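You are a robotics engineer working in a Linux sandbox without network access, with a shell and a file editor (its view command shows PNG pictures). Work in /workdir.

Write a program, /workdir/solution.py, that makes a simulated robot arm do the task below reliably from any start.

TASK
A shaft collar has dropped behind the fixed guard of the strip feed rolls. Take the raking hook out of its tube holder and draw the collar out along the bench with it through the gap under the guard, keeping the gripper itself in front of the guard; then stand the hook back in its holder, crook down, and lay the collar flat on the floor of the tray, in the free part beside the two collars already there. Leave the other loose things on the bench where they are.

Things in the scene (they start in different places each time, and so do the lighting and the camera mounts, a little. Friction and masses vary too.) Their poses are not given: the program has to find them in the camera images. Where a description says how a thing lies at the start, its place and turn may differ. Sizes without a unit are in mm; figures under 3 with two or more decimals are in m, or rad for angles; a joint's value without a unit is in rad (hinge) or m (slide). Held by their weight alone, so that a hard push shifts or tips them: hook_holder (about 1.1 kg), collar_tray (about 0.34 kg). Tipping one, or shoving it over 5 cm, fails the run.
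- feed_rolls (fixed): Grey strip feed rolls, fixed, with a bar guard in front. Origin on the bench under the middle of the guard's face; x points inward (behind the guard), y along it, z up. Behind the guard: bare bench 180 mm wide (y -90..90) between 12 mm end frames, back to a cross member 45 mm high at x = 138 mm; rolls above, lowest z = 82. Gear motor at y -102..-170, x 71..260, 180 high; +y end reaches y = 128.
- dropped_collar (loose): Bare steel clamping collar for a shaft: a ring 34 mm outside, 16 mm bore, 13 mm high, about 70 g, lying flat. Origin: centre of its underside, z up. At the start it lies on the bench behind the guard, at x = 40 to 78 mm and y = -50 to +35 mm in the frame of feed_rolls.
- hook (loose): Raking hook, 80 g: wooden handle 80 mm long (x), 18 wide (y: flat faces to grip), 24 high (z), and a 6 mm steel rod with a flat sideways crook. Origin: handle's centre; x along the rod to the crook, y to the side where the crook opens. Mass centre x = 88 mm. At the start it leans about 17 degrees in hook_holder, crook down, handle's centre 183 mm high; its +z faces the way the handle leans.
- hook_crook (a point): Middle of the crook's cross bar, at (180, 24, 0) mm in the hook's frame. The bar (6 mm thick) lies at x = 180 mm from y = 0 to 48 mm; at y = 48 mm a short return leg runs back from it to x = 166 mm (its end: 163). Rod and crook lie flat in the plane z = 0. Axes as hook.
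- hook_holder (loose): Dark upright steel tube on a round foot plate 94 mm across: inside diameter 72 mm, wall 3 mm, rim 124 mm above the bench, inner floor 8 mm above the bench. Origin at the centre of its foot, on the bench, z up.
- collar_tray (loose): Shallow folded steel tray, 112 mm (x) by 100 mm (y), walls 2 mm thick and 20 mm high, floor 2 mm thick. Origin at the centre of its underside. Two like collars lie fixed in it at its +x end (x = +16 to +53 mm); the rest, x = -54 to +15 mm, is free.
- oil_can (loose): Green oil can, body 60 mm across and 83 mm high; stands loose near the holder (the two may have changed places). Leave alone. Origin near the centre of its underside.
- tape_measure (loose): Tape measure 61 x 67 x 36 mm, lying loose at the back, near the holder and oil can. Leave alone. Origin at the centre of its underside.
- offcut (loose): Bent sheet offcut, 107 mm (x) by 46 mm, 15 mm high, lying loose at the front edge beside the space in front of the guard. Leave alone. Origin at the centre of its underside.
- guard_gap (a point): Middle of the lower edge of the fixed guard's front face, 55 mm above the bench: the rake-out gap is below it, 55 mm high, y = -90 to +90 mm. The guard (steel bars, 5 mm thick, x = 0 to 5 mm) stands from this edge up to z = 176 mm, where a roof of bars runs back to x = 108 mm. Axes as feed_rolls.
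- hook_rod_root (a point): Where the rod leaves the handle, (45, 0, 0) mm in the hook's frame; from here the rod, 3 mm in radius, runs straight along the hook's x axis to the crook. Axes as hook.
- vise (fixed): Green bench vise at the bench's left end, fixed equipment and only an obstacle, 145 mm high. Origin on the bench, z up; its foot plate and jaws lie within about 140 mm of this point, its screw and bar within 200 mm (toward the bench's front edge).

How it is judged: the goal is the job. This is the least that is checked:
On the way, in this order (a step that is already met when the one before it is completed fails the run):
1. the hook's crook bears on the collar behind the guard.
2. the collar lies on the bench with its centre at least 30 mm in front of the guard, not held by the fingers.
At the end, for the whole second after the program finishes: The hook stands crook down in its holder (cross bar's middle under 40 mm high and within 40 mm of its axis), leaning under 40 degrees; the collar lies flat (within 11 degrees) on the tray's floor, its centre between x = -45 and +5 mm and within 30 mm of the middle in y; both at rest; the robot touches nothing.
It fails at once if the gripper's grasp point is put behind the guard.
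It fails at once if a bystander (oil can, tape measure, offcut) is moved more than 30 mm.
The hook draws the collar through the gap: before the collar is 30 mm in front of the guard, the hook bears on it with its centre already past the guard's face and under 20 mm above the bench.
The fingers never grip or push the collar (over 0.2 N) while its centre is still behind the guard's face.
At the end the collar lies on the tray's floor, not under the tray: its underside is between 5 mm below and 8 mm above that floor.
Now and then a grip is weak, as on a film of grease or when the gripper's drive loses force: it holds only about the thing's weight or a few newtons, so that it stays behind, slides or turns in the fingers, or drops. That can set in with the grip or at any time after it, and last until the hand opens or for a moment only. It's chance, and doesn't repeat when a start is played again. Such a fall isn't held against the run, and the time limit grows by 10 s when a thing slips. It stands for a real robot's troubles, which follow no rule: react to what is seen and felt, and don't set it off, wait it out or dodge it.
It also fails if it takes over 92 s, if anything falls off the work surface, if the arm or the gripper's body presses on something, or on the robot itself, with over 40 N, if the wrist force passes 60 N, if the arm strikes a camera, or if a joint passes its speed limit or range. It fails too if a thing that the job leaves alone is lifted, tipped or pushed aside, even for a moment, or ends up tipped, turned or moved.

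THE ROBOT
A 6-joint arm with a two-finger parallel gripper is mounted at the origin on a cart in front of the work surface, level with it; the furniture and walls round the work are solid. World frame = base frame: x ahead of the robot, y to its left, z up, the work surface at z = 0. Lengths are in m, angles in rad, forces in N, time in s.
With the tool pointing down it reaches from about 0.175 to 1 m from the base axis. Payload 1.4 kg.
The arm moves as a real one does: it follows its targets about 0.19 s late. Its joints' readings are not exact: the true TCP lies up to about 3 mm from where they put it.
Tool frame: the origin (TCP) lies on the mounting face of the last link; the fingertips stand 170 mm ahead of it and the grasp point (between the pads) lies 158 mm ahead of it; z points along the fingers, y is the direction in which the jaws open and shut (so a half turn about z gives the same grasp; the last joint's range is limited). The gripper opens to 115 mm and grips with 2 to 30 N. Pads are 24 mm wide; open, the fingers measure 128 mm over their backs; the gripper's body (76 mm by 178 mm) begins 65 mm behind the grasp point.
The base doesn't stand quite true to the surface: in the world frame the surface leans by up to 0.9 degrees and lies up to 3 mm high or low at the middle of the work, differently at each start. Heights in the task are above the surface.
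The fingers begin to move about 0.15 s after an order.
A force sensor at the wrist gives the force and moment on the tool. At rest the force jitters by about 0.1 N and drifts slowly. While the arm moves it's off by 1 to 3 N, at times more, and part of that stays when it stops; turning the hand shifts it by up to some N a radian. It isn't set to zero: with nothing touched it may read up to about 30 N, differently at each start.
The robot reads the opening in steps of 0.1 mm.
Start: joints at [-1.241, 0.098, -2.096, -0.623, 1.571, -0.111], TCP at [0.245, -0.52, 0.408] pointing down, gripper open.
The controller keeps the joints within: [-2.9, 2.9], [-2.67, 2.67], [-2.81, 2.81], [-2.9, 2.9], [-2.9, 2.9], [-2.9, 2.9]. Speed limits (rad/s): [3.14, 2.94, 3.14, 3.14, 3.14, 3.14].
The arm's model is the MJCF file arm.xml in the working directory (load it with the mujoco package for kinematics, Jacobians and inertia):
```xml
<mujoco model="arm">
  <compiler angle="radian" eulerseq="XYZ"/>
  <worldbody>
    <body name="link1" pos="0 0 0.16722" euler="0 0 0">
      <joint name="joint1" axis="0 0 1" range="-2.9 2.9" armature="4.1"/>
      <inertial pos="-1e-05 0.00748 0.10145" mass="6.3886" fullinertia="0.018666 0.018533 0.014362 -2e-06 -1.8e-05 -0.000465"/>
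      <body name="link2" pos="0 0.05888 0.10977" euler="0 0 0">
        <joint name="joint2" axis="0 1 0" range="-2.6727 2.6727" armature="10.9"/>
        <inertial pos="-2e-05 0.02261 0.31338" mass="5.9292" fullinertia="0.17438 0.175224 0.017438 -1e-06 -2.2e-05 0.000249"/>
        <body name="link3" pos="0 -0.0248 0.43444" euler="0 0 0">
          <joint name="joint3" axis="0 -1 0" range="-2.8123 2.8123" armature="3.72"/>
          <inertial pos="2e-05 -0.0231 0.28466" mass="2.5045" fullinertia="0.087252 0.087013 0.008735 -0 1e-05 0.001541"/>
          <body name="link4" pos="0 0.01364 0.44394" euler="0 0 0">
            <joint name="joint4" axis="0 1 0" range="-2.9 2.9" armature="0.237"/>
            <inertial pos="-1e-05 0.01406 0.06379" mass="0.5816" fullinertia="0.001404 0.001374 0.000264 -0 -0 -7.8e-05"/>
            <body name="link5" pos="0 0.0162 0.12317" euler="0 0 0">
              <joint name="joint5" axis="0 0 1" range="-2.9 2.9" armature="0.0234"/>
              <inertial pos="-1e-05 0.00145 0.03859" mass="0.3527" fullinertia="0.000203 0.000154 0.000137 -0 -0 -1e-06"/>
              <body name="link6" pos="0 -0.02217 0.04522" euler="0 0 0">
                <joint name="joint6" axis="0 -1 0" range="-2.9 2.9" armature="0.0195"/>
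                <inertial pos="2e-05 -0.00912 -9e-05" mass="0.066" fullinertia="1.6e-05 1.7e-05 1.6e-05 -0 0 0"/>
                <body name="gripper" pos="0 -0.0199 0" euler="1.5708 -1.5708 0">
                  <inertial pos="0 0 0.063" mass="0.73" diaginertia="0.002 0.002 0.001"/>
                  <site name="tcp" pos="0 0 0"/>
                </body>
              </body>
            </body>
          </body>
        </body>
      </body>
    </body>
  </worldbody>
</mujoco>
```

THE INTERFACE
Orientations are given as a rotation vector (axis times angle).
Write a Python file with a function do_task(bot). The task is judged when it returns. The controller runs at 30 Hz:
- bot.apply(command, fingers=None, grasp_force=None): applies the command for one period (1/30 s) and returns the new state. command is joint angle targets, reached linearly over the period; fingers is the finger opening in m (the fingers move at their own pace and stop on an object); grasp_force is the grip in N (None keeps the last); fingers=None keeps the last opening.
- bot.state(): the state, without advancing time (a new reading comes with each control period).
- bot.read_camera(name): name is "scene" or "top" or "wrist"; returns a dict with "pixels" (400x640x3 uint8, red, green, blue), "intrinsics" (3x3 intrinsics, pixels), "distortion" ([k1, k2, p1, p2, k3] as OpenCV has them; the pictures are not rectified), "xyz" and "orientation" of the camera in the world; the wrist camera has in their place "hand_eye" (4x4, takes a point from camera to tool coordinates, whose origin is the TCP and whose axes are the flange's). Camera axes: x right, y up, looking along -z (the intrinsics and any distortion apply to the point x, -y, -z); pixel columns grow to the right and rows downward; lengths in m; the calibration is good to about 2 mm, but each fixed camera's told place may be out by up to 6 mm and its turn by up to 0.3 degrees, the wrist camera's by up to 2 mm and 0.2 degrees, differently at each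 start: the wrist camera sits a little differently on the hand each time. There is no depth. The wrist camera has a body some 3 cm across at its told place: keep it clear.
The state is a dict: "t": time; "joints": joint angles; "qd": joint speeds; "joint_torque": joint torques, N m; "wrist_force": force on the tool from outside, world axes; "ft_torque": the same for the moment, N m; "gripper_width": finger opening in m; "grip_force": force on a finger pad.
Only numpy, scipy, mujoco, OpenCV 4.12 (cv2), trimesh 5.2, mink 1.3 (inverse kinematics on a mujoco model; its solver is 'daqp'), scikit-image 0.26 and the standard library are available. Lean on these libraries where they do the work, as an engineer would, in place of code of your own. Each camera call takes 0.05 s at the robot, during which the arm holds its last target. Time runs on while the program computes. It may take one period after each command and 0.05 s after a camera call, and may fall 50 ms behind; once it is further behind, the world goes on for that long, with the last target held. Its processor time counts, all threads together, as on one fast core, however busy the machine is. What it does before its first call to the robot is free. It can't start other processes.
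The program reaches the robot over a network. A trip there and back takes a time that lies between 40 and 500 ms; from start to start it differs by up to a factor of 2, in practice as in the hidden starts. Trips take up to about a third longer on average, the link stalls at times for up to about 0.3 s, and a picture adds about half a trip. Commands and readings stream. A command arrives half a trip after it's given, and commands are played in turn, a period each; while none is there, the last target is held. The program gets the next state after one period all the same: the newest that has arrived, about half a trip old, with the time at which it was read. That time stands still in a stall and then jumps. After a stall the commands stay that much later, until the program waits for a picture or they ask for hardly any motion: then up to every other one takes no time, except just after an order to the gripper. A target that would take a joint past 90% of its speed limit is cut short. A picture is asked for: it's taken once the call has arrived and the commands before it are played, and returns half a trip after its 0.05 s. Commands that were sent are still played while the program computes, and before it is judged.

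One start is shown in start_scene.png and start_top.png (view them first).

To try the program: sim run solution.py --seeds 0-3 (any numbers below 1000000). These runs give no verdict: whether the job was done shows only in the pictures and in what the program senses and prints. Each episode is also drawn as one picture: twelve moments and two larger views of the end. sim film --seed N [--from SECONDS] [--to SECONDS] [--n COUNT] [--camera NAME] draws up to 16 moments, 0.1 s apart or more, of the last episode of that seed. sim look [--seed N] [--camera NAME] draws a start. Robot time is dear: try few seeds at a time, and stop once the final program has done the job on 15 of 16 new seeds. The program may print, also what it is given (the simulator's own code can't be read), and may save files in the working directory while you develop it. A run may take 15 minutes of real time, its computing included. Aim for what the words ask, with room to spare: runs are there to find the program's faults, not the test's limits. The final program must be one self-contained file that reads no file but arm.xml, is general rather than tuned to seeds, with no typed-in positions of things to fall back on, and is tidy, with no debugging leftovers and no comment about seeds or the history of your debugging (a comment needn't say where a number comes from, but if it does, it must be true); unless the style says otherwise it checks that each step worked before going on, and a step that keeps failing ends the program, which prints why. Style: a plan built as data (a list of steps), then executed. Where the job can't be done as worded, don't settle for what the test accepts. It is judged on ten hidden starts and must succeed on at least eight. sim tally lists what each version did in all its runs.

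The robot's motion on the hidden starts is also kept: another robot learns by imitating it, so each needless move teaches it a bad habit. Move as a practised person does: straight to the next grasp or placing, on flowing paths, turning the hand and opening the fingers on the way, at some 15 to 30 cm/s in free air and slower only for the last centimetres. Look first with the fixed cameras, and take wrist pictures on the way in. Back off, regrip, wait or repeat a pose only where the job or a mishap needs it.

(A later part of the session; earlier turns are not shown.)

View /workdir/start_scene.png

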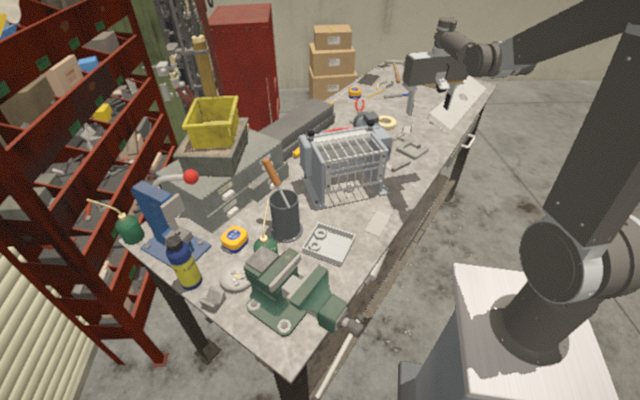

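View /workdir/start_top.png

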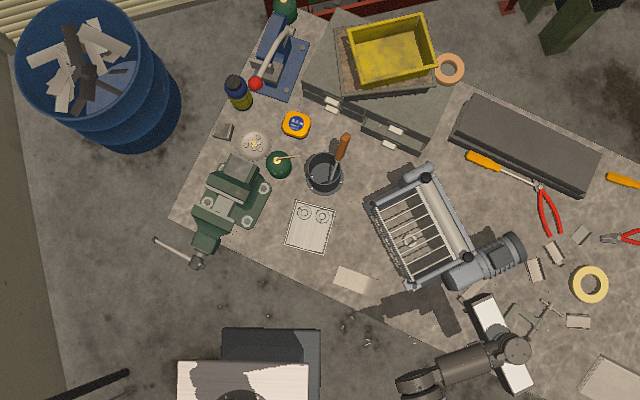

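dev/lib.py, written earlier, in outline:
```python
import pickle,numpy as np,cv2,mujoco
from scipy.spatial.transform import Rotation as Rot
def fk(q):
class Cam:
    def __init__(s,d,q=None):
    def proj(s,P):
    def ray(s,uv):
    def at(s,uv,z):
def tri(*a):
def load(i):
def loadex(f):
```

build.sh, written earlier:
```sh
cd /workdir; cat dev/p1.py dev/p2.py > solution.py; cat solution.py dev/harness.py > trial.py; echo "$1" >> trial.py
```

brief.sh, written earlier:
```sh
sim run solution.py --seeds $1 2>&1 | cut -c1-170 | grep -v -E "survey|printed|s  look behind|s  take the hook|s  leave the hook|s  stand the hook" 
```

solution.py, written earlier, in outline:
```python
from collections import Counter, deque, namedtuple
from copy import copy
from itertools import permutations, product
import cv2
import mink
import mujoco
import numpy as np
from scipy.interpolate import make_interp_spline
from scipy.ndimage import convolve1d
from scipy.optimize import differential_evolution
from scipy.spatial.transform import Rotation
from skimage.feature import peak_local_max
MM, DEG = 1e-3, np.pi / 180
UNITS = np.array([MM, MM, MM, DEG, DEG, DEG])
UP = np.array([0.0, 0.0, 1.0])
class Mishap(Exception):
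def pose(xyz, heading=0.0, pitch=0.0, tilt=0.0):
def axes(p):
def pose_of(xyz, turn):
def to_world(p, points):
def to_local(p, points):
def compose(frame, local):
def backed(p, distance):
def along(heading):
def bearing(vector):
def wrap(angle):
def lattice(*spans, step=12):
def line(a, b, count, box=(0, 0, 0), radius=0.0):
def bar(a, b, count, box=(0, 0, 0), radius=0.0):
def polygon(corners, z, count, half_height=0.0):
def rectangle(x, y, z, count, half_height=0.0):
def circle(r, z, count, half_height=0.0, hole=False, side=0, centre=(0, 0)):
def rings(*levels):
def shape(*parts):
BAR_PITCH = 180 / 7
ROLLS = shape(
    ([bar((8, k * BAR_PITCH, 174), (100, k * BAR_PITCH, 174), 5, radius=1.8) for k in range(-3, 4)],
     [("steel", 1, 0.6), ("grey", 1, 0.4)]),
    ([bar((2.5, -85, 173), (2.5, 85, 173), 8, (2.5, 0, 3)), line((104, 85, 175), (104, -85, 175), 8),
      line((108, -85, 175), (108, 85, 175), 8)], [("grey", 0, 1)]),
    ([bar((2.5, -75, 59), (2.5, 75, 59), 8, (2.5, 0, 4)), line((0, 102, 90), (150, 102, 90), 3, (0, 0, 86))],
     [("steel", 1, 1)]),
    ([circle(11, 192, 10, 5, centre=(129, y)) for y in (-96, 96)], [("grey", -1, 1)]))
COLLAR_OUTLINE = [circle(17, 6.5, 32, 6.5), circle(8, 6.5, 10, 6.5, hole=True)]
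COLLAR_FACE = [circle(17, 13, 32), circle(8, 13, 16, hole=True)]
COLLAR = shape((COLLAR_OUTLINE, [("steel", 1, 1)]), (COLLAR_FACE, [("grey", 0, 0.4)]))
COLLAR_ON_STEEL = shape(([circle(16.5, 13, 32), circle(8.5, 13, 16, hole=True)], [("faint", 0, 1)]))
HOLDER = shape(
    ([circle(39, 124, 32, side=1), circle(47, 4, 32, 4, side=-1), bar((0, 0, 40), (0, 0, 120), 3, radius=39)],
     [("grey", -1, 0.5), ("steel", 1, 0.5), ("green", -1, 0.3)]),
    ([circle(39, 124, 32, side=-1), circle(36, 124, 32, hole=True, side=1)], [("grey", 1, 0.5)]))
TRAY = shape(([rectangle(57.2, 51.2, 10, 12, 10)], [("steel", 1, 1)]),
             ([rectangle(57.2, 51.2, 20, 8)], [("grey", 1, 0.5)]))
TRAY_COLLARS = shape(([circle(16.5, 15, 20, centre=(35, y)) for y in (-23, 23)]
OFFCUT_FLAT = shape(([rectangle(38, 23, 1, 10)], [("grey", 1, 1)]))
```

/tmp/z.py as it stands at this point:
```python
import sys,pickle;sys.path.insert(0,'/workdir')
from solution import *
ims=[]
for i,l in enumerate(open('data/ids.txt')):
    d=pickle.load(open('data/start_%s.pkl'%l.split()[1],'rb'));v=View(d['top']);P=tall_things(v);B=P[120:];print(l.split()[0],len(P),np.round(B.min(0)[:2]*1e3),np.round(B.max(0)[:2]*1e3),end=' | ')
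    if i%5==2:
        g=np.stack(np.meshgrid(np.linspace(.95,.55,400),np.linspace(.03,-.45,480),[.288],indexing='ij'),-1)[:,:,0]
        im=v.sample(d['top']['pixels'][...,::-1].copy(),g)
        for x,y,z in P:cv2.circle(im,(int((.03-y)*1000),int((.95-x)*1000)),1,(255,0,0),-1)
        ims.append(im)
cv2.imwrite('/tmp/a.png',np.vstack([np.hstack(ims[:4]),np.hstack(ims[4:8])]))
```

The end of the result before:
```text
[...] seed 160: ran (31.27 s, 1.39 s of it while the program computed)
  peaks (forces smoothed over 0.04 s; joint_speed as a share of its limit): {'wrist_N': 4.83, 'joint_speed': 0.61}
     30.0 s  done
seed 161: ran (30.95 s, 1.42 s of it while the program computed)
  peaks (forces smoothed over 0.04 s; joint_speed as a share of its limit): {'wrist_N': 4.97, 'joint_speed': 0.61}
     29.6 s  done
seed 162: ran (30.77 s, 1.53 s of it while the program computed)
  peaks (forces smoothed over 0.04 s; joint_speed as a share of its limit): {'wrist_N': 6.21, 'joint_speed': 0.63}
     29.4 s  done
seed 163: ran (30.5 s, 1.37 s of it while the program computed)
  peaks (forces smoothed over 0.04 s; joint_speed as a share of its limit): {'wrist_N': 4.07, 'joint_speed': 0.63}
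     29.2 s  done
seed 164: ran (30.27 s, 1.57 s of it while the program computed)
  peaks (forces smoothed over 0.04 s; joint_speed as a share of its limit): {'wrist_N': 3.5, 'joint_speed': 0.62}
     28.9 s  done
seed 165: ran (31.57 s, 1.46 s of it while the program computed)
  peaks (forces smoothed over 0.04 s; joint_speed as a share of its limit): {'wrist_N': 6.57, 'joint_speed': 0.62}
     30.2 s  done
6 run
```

```bash
cd /workdir && sh dev/brief.sh 166-170 | grep -v -E "drawn|rake the|pick up|lay the"
```

```text
seed 166: ran (30.52 s, 1.42 s of it while the program computed)
  peaks (forces smoothed over 0.04 s; joint_speed as a share of its limit): {'wrist_N': 4.55, 'joint_speed': 0.63}
     29.2 s  done
seed 167: ran (32.96 s, 1.56 s of it while the program computed)
  peaks (forces smoothed over 0.04 s; joint_speed as a share of its limit): {'wrist_N': 6.21, 'joint_speed': 0.62}
     31.6 s  done
seed 168: ran (32.04 s, 1.48 s of it while the program computed)
  peaks (forces smoothed over 0.04 s; joint_speed as a share of its limit): {'wrist_N': 5.04, 'joint_speed': 0.59}
     30.7 s  done
seed 169: ran (31.65 s, 1.45 s of it while the program computed)
  peaks (forces smoothed over 0.04 s; joint_speed as a share of its limit): {'wrist_N': 14.81, 'joint_speed': 0.61}
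     30.3 s  done
seed 170: ran (38.26 s, 2.13 s of it while the program computed)
  peaks (forces smoothed over 0.04 s; joint_speed as a share of its limit): {'wrist_N': 3.22, 'joint_speed': 0.61}
             failed: the collar did not come out with the hook
     36.9 s  done
5 run
```

```bash
cd /workdir && sh dev/brief.sh 171-175 | grep -v -E "drawn|rake the|pick up|lay the"; sim film --seed 170 --from 10.5 --to 18 --n 16 --camera wrist
```

```text
seed 171: ran (31.96 s, 1.54 s of it while the program computed)
  peaks (forces smoothed over 0.04 s; joint_speed as a share of its limit): {'wrist_N': 1.85, 'joint_speed': 0.62}
     30.6 s  done
seed 172: ran (40.64 s, 1.64 s of it while the program computed)
  peaks (forces smoothed over 0.04 s; joint_speed as a share of its limit): {'wrist_N': 8.55, 'joint_speed': 0.62}
             failed: it slipped out of the fingers
     26.5 s  find the collar again
             failed: it slipped out of the fingers
     31.1 s  find the collar again
     39.3 s  done
seed 173: ran (35.78 s, 1.48 s of it while the program computed)
  peaks (forces smoothed over 0.04 s; joint_speed as a share of its limit): {'wrist_N': 4.15, 'joint_speed': 0.63}
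             failed: it slipped out of the fingers
     25.6 s  find the collar again
     34.4 s  done
seed 174: ran (35.24 s, 1.61 s of it while the program computed)
  peaks (forces smoothed over 0.04 s; joint_speed as a share of its limit): {'wrist_N': 15.26, 'joint_speed': 0.61}
             failed: it slipped out of the fingers
     25.3 s  find the collar again
     33.9 s  done
seed 175: ran (30.12 s, 1.53 s of it while the program computed)
  peaks (forces smoothed over 0.04 s; joint_speed as a share of its limit): {'wrist_N': 4.82, 'joint_speed': 0.63}
     28.8 s  done
5 run
picture: /workdir/pics/part_6_170.png
```

```bash
cd /workdir && sim film --seed 172 --from 24.6 --to 26.8 --n 16 --camera wrist; sim film --seed 174 --from 23.6 --to 25.6 --n 16 --camera wrist; sim tally | tail -3
```

View /workdir/pics/part_6_170.png

View /workdir/pics/part_7_172.png

View /workdir/pics/part_8_174.png

```text
picture: /workdir/pics/part_7_172.png
picture: /workdir/pics/part_8_174.png
version 20, solution.py: 6 runs, on seeds 150-155; peak wrist force 10 N, highest fall 1 mm, largest shift of a thing to be left alone 0 mm
version 21, trial.py: 1 runs, on seeds 153; peak wrist force 4 N, highest fall 0 mm, largest shift of a thing to be left alone 0 mm
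version 22, solution.py as it stands: 16 runs, on seeds 160-175; peak wrist force 15 N, highest fall 3 mm, largest shift of a thing to be left alone 0 mm
```

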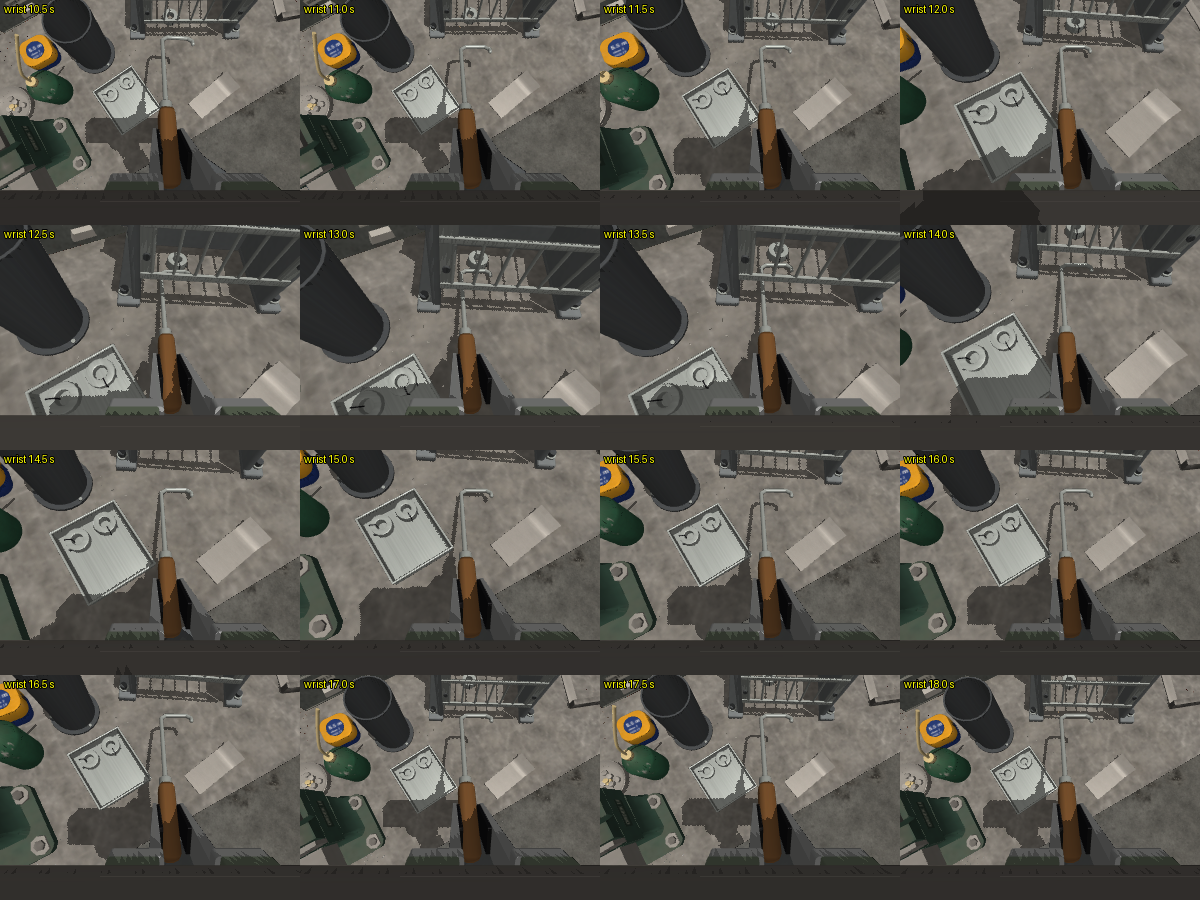

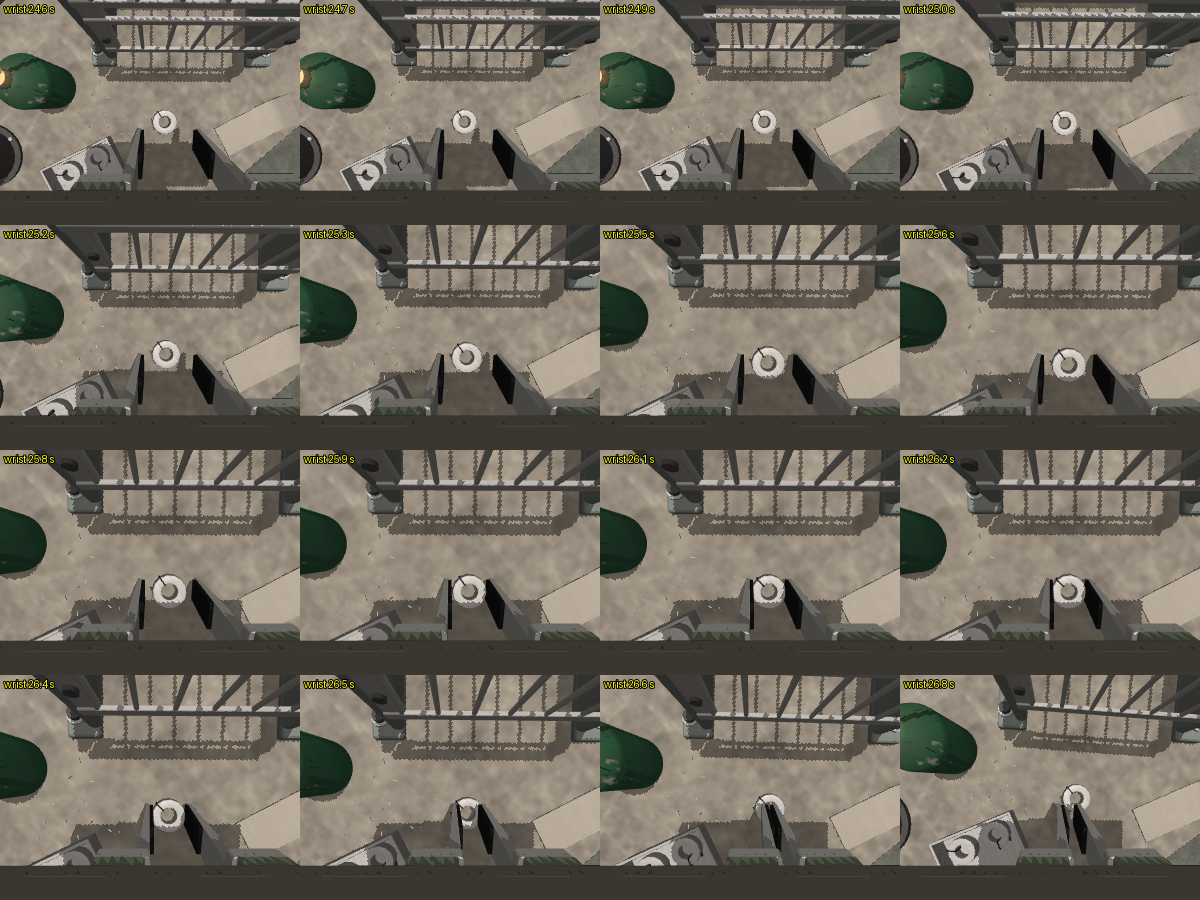

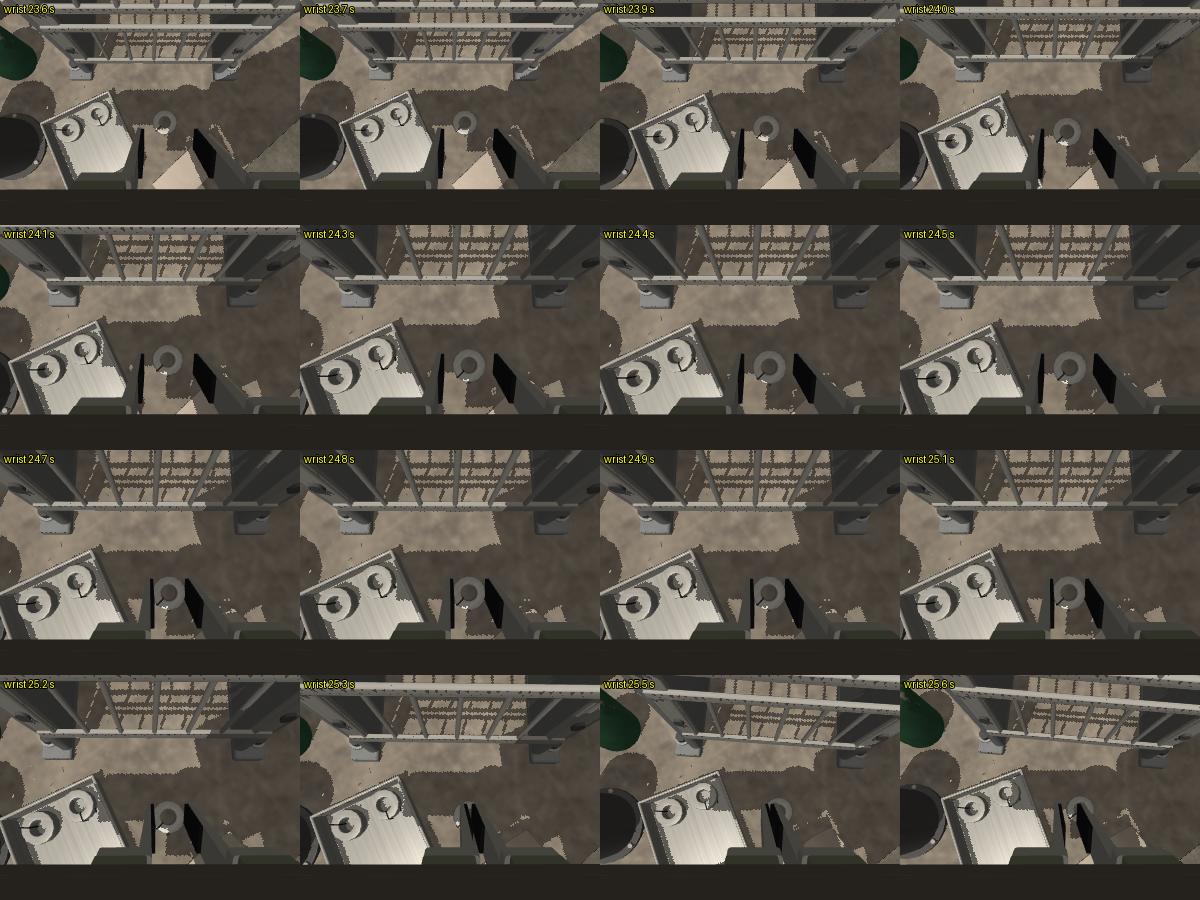

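```bash
cd /workdir && cat > /tmp/t.py <<'EOF'
import sys,pickle,glob,os;sys.path.insert(0,'/workdir');sys.path.insert(0,'/workdir/dev')
import solution;sys.modules["program"]=solution
from solution import *;import lib
R=pickle.load(open('data/run_3792_1749.pkl','rb'));L=R['log']
for a,b in((25.2,26.2),(30.4,31.4)):
  for q,s in L:
    if a<s['t']<b and int(s['t']*30)%2==0:T=lib.fk(s['joints'])@np.linalg.inv(TOOL_IN_HAND);print('%.2f w %.1f f %.1f z %.1f Fz %.1f'%(s['t'],s['gripper_width']*1e3,s['grip_force'],T[2,3]*1e3,s['wrist_force'][2]))
  print()
EOF
python /tmp/t.py
cat > /tmp/extra.py <<'EOF'
VERBOSE=False
_g = Arm.grip
def g(s, force, widths, what):
    _g(s, force, widths, what)
    if what == 'collar':
        v = s.look().relative_to(s.hand()); h = s.hand()
        lev = pose((0,0,0), h[3]); v2 = s.look() if False else None
        vw = View(v.shot, tool_at(h)); c, q = _fit(COLLAR, [vw], pose(h[:3] - .017 * UP), (8, 8, 10), 2.5, 1500)
        print('      GRIP pitch %.0f w %.1f f %.1f collar rel. grasp pt' % (h[4] / DEG, s.state['gripper_width'] * 1e3, s.state['grip_force']), np.round((c - h)[:3] @ axes(lev) * 1e3, 1), '%.2f' % q)
Arm.grip = g
EOF
sh dev/build.sh "$(cat /tmp/extra.py)"; sim run trial.py --seeds 172-174 | cut -c1-150 | grep -E "^seed.*ran|GRIP|failed|done|Error"
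```

```text
25.22 w 54.0 f 0.0 z 20.5 Fz 0.9
25.29 w 54.0 f 0.0 z 19.5 Fz 1.1
25.36 w 54.0 f 0.0 z 19.2 Fz 1.1
25.42 w 52.2 f 0.0 z 19.3 Fz 1.2
25.48 w 44.2 f 0.0 z 19.3 Fz 1.2
25.55 w 34.2 f 2.2 z 19.2 Fz 1.2
25.62 w 33.2 f 12.0 z 19.2 Fz 2.7
25.69 w 33.2 f 12.0 z 19.2 Fz 4.2
25.75 w 32.3 f 6.7 z 19.0 Fz 1.0
25.82 w 32.4 f 3.8 z 18.8 Fz 1.6
25.88 w 32.5 f 3.7 z 18.7 Fz 1.4
25.95 w 32.5 f 3.7 z 18.5 Fz 0.8
26.02 w 32.4 f 3.7 z 19.9 Fz 0.8
26.09 w 26.6 f 0.4 z 24.4 Fz 1.2
26.16 w 7.9 f 0.0 z 31.2 Fz 0.1

30.41 w 54.0 f 0.0 z 19.3 Fz 1.2
30.48 w 53.8 f 0.0 z 19.2 Fz 0.8
30.55 w 47.6 f 0.0 z 19.3 Fz 0.9
30.61 w 39.3 f 0.0 z 19.3 Fz 1.1
30.68 w 32.2 f 12.0 z 19.2 Fz 2.3
30.75 w 32.2 f 12.0 z 19.2 Fz 3.8
30.81 w 32.2 f 12.0 z 19.2 Fz 5.0
30.88 w 32.2 f 12.0 z 19.2 Fz 6.2
30.94 w 32.2 f 12.0 z 19.2 Fz 6.4
31.01 w 32.2 f 12.0 z 19.2 Fz 4.6
31.07 w 32.2 f 12.0 z 19.3 Fz -0.5
31.14 w 32.2 f 12.0 z 21.2 Fz -0.7
31.21 w 32.2 f 12.0 z 26.4 Fz -0.8
31.28 w 32.2 f 12.0 z 34.7 Fz 1.0
31.35 w 32.2 f 12.0 z 42.5 Fz 0.3

seed 172: ran (34.53 s, 1.67 s of it while the program computed)
          GRIP pitch 78 w 33.4 f 12.0 collar rel. grasp pt [ -0.7  -0.1 -23.5] 0.52
     30.5 s  done
seed 173: ran (34.05 s, 1.61 s of it while the program computed)
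          GRIP pitch 68 w 32.3 f 12.0 collar rel. grasp pt [  0.2  -1.  -23.9] 0.43
     30.1 s  done
seed 174: ran (33.42 s, 1.82 s of it while the program computed)
          GRIP pitch 68 w 32.4 f 12.0 collar rel. grasp pt [  0.3   0.9 -20.2] 0.45
     29.4 s  done
```

```bash
cd /workdir && cat > /tmp/t.py <<'EOF'
import sys,pickle,glob,os;sys.path.insert(0,'/workdir');sys.path.insert(0,'/workdir/dev')
import solution;sys.modules["program"]=solution
from solution import *
def tri(rays):
    A=sum(np.eye(3)-np.outer(d,d) for e,d in rays);b=sum((np.eye(3)-np.outer(d,d))@e for e,d in rays);return np.linalg.solve(A,b)
for f in sorted(glob.glob('data/run_*.pkl'),key=os.path.getmtime)[-14:]:
    R=pickle.load(open(f,'rb'));C=[(vs[0],r) for n,vs,r in R['fits'] if n=='COLLAR' and r[1]>.35][1:3];out=[];rays=[]
    for (j,e,t),r in C:
        v=View(R['shots'][j][0],np.eye(4));v.eye,v.turn=e,t;c,q=fit(COLLAR,[v],r[0],(14,14,14),2.5,2000)
        out.append('dist %.0f dz %.1f'%(1e3*np.linalg.norm(c[:3]-e),1e3*(c[2]-r[0][2])));d=c[:3]+.0065*UP-e;rays.append((e,d/np.linalg.norm(d)))
    print(f[9:18],out,'two-view dz %.1f'%(1e3*(tri(rays)[2]-.0065-r[0][2])),'angle %.0f'%(np.arccos(rays[0][1]@rays[1][1])/DEG))
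EOF
python /tmp/t.py
```

```text
3731_2088 ['dist 328 dz -13.6', 'dist 241 dz -8.5'] two-view dz -17.0 angle 11
4032_2100 ['dist 333 dz -10.1', 'dist 237 dz -6.2'] two-view dz 4.3 angle 19
4043_1959 ['dist 332 dz -13.3', 'dist 243 dz -6.6'] two-view dz 0.4 angle 27
3812_2095 ['dist 331 dz -13.7', 'dist 246 dz -9.4'] two-view dz -0.8 angle 24
3547_1895 ['dist 328 dz -12.5', 'dist 241 dz -5.6'] two-view dz 0.6 angle 33
3838_2072 ['dist 332 dz -13.8', 'dist 242 dz -7.1'] two-view dz 1.5 angle 33
3609_1821 ['dist 336 dz -13.4', 'dist 243 dz -7.2'] two-view dz -2.0 angle 34
3845_1786 ['dist 331 dz -11.4', 'dist 244 dz -9.5'] two-view dz -2.6 angle 34
3697_1860 ['dist 308 dz -13.1', 'dist 242 dz -6.1'] two-view dz 2.5 angle 17
3541_1895 ['dist 336 dz -12.7', 'dist 239 dz -4.1'] two-view dz 2.3 angle 35
Traceback (most recent call last):
  File "/tmp/t.py", line 9, in <module>
    v=View(R['shots'][j][0],np.eye(4));v.eye,v.turn=e,t;c,q=fit(COLLAR,[v],r[0],(14,14,14),2.5,2000)
  File "/workdir/solution.py", line 186, in __init__
    place = tool @ shot["hand_eye"]
                   ~~~~^^^^^^^^^^^^
KeyError: 'hand_eye'
```

```bash
cd /workdir && python - <<'EOF'
import cv2,glob,numpy as np,re
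ims=[]
for s in range(160,176):
    f=min(glob.glob('pics/film_*_%d.png'%s),key=lambda p:int(re.findall(r'\d+',p)[0]));im=cv2.imread(f)
    w=im[740:1040,190:450];t=im[760:960,780:954];t=cv2.resize(t,(260,300),interpolation=cv2.INTER_CUBIC)
    m=np.hstack([w,t]);cv2.putText(m,str(s),(5,20),0,.7,(0,255,255),2);ims.append(m)
cv2.imwrite('/tmp/a.png',np.vstack([np.hstack(ims[i:i+4]) for i in range(0,16,4)]))
EOF
md5sum solution.py; sim tally | tail -16; rm -f cap2.py cap.py ex.py; grep -n -i -E "seed|debug|pickle|open\(|print" solution.py; wc -l solution.py; grep -n "#" solution.py | grep -v -- "-----" | cut -c1-150
```

View /tmp/a.png

```text
0ef27f1c022e81d66c97999fc209f3e0  solution.py
versions 1-11: 49 runs
version 12, cap2.py: 38 runs, on seeds 8-42,106,116,137; peak wrist force 0 N, highest fall 0 mm, largest shift of a thing to be left alone 0 mm
version 13, trial.py: 2 runs, on seeds 20,106; peak wrist force 6 N, highest fall 1 mm, largest shift of a thing to be left alone 0 mm
version 14, trial.py: 4 runs, on seeds 25,31,33,40; peak wrist force 11 N, highest fall 3 mm, largest shift of a thing to be left alone 0 mm
version 15, solution.py: 11 runs, on seeds 110-120; peak wrist force 57 N, highest fall 1 mm, largest shift of a thing to be left alone 0 mm
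version 16, trial.py: 2 runs, on seeds 21,116; peak wrist force 12 N, highest fall 4 mm, largest shift of a thing to be left alone 0 mm
version 17, trial.py: 3 runs, on seeds 11,21,116; peak wrist force 8 N, highest fall 3 mm, largest shift of a thing to be left alone 0 mm
version 18, solution.py: 11 runs, on seeds 130-140; peak wrist force 39 N, highest fall 2 mm, largest shift of a thing to be left alone 0 mm
version 19, trial.py: 5 runs, on seeds 29,32,35,41,137; peak wrist force 10 N, highest fall 1 mm, largest shift of a thing to be left alone 0 mm
version 20, solution.py: 6 runs, on seeds 150-155; peak wrist force 10 N, highest fall 1 mm, largest shift of a thing to be left alone 0 mm
version 21, trial.py: 1 runs, on seeds 153; peak wrist force 4 N, highest fall 0 mm, largest shift of a thing to be left alone 0 mm
version 22, solution.py as it stands: 16 runs, on seeds 160-175; peak wrist force 15 N, highest fall 3 mm, largest shift of a thing to be left alone 0 mm
version 23, trial.py: 3 runs, on seeds 172-174; peak wrist force 6 N, highest fall 1 mm, largest shift of a thing to be left alone 0 mm
549:    def solve(self, hand, seed, rounds):
550:        self.solver.update(seed)
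1123:        print(f"{job.arm.state['t']:5.1f} s  {step.name}")
1129:            print(f"         failed: {mishap}")
1131:                print(f"Giving up: '{step.name}' failed {ATTEMPTS} times, last because {mishap}.")
1133:    print(f"{job.arm.state['t']:5.1f} s  done")
1133 solution.py
82:# An outline is an array of samples (point, tangent, half box, radius, side): the silhouette lies on the
83:# rounded box about the point, to the right of the tangent as the camera sees it. A sample with a side
84:# counts only on the thing's far (1) or near (-1) side.
147:GRIPPED_HANDLE = HANDLE_ENDS + [line((-32, 0, 0), (16, 0, 0), 5, (0, 3.5, 6.5), 5),  # a finger hides its left side
167:TALL_HEIGHT = 288 * MM  # of the lever's ball and the bin's rim
473:    "offcut": lattice((-69, 69), (-23, 23), (12, 12), step=9),  # its bent end may be on either side
509:FAST, NEAR, CREEP = 0.28, 0.09, 0.025  # m/s
510:TURN_RATE, JOINT_SPEED = 1.8, 2.0  # rad/s
643:        readings = {}  # by their time, as a stalled link repeats the last one
664:HOOK_ANGLE = 42 * DEG  # between the fingers and the rod: keeps the hand off the bench and the crook in view
665:LEANING, HANGING = 75 * DEG, 87 * DEG  # the rod's pitch into the holder, in a sound grip and in a weak one
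668:COLLAR_PITCHES = np.array([90, 78, 68]) * DEG  # the hand leans back to keep clear of the guard
669:STANDOFF = 65 * MM  # the hand takes its last look this far before a grip
670:SEAT = 20 * MM  # from the cross bar's axis to the centre of a collar that bears on it
694:        self.hook = None  # as last seen, while it is not in the hand
695:        self.in_hand = None  # the hook in the hand's frame
699:        self.attempt = 0  # earlier failures of the step under way
770:        if can is not None:  # its own shape is truer than its green points
874:        if height < 70 * MM and not self.grip_sound:  # stand it up about its crook, which would otherwise drag
907:        beyond = np.clip(126 * MM - depth, 24 * MM, 38 * MM)  # short of the cross member
908:        rod = aside - 26 * MM * side  # inside, the rod is turned only so far that it clears the end frames
913:        flat, steep = np.array([13, 24]) * MM / max(depth + beyond, 95 * MM) / DEG  # the rod passes under the guard
1009:        for _ in range(3):  # a second look is needed only if the hook has shifted on the way
1101:# The first step that is due is carried out, so after a mishap the work resumes where it has to.
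```

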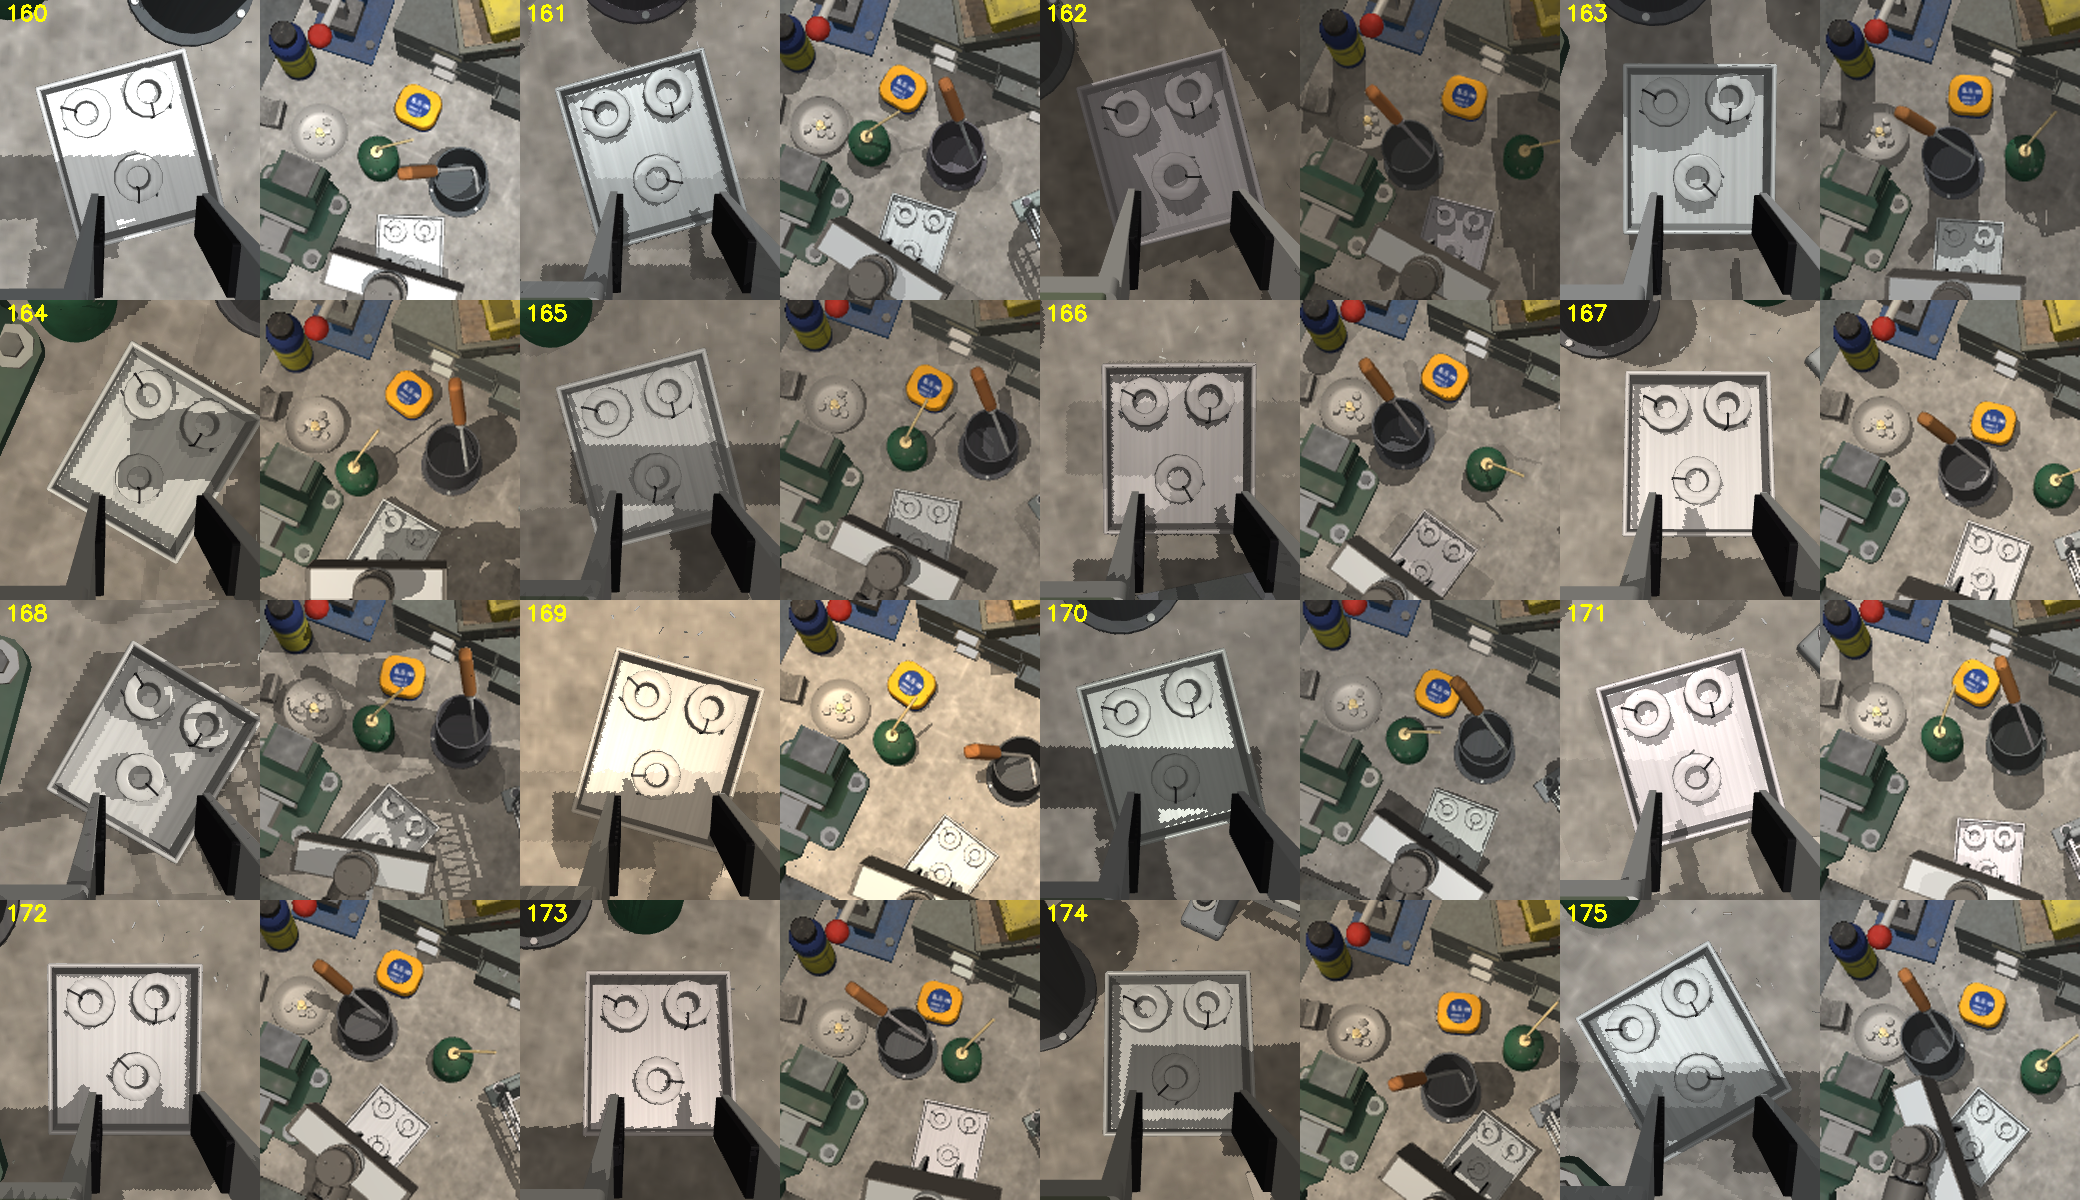

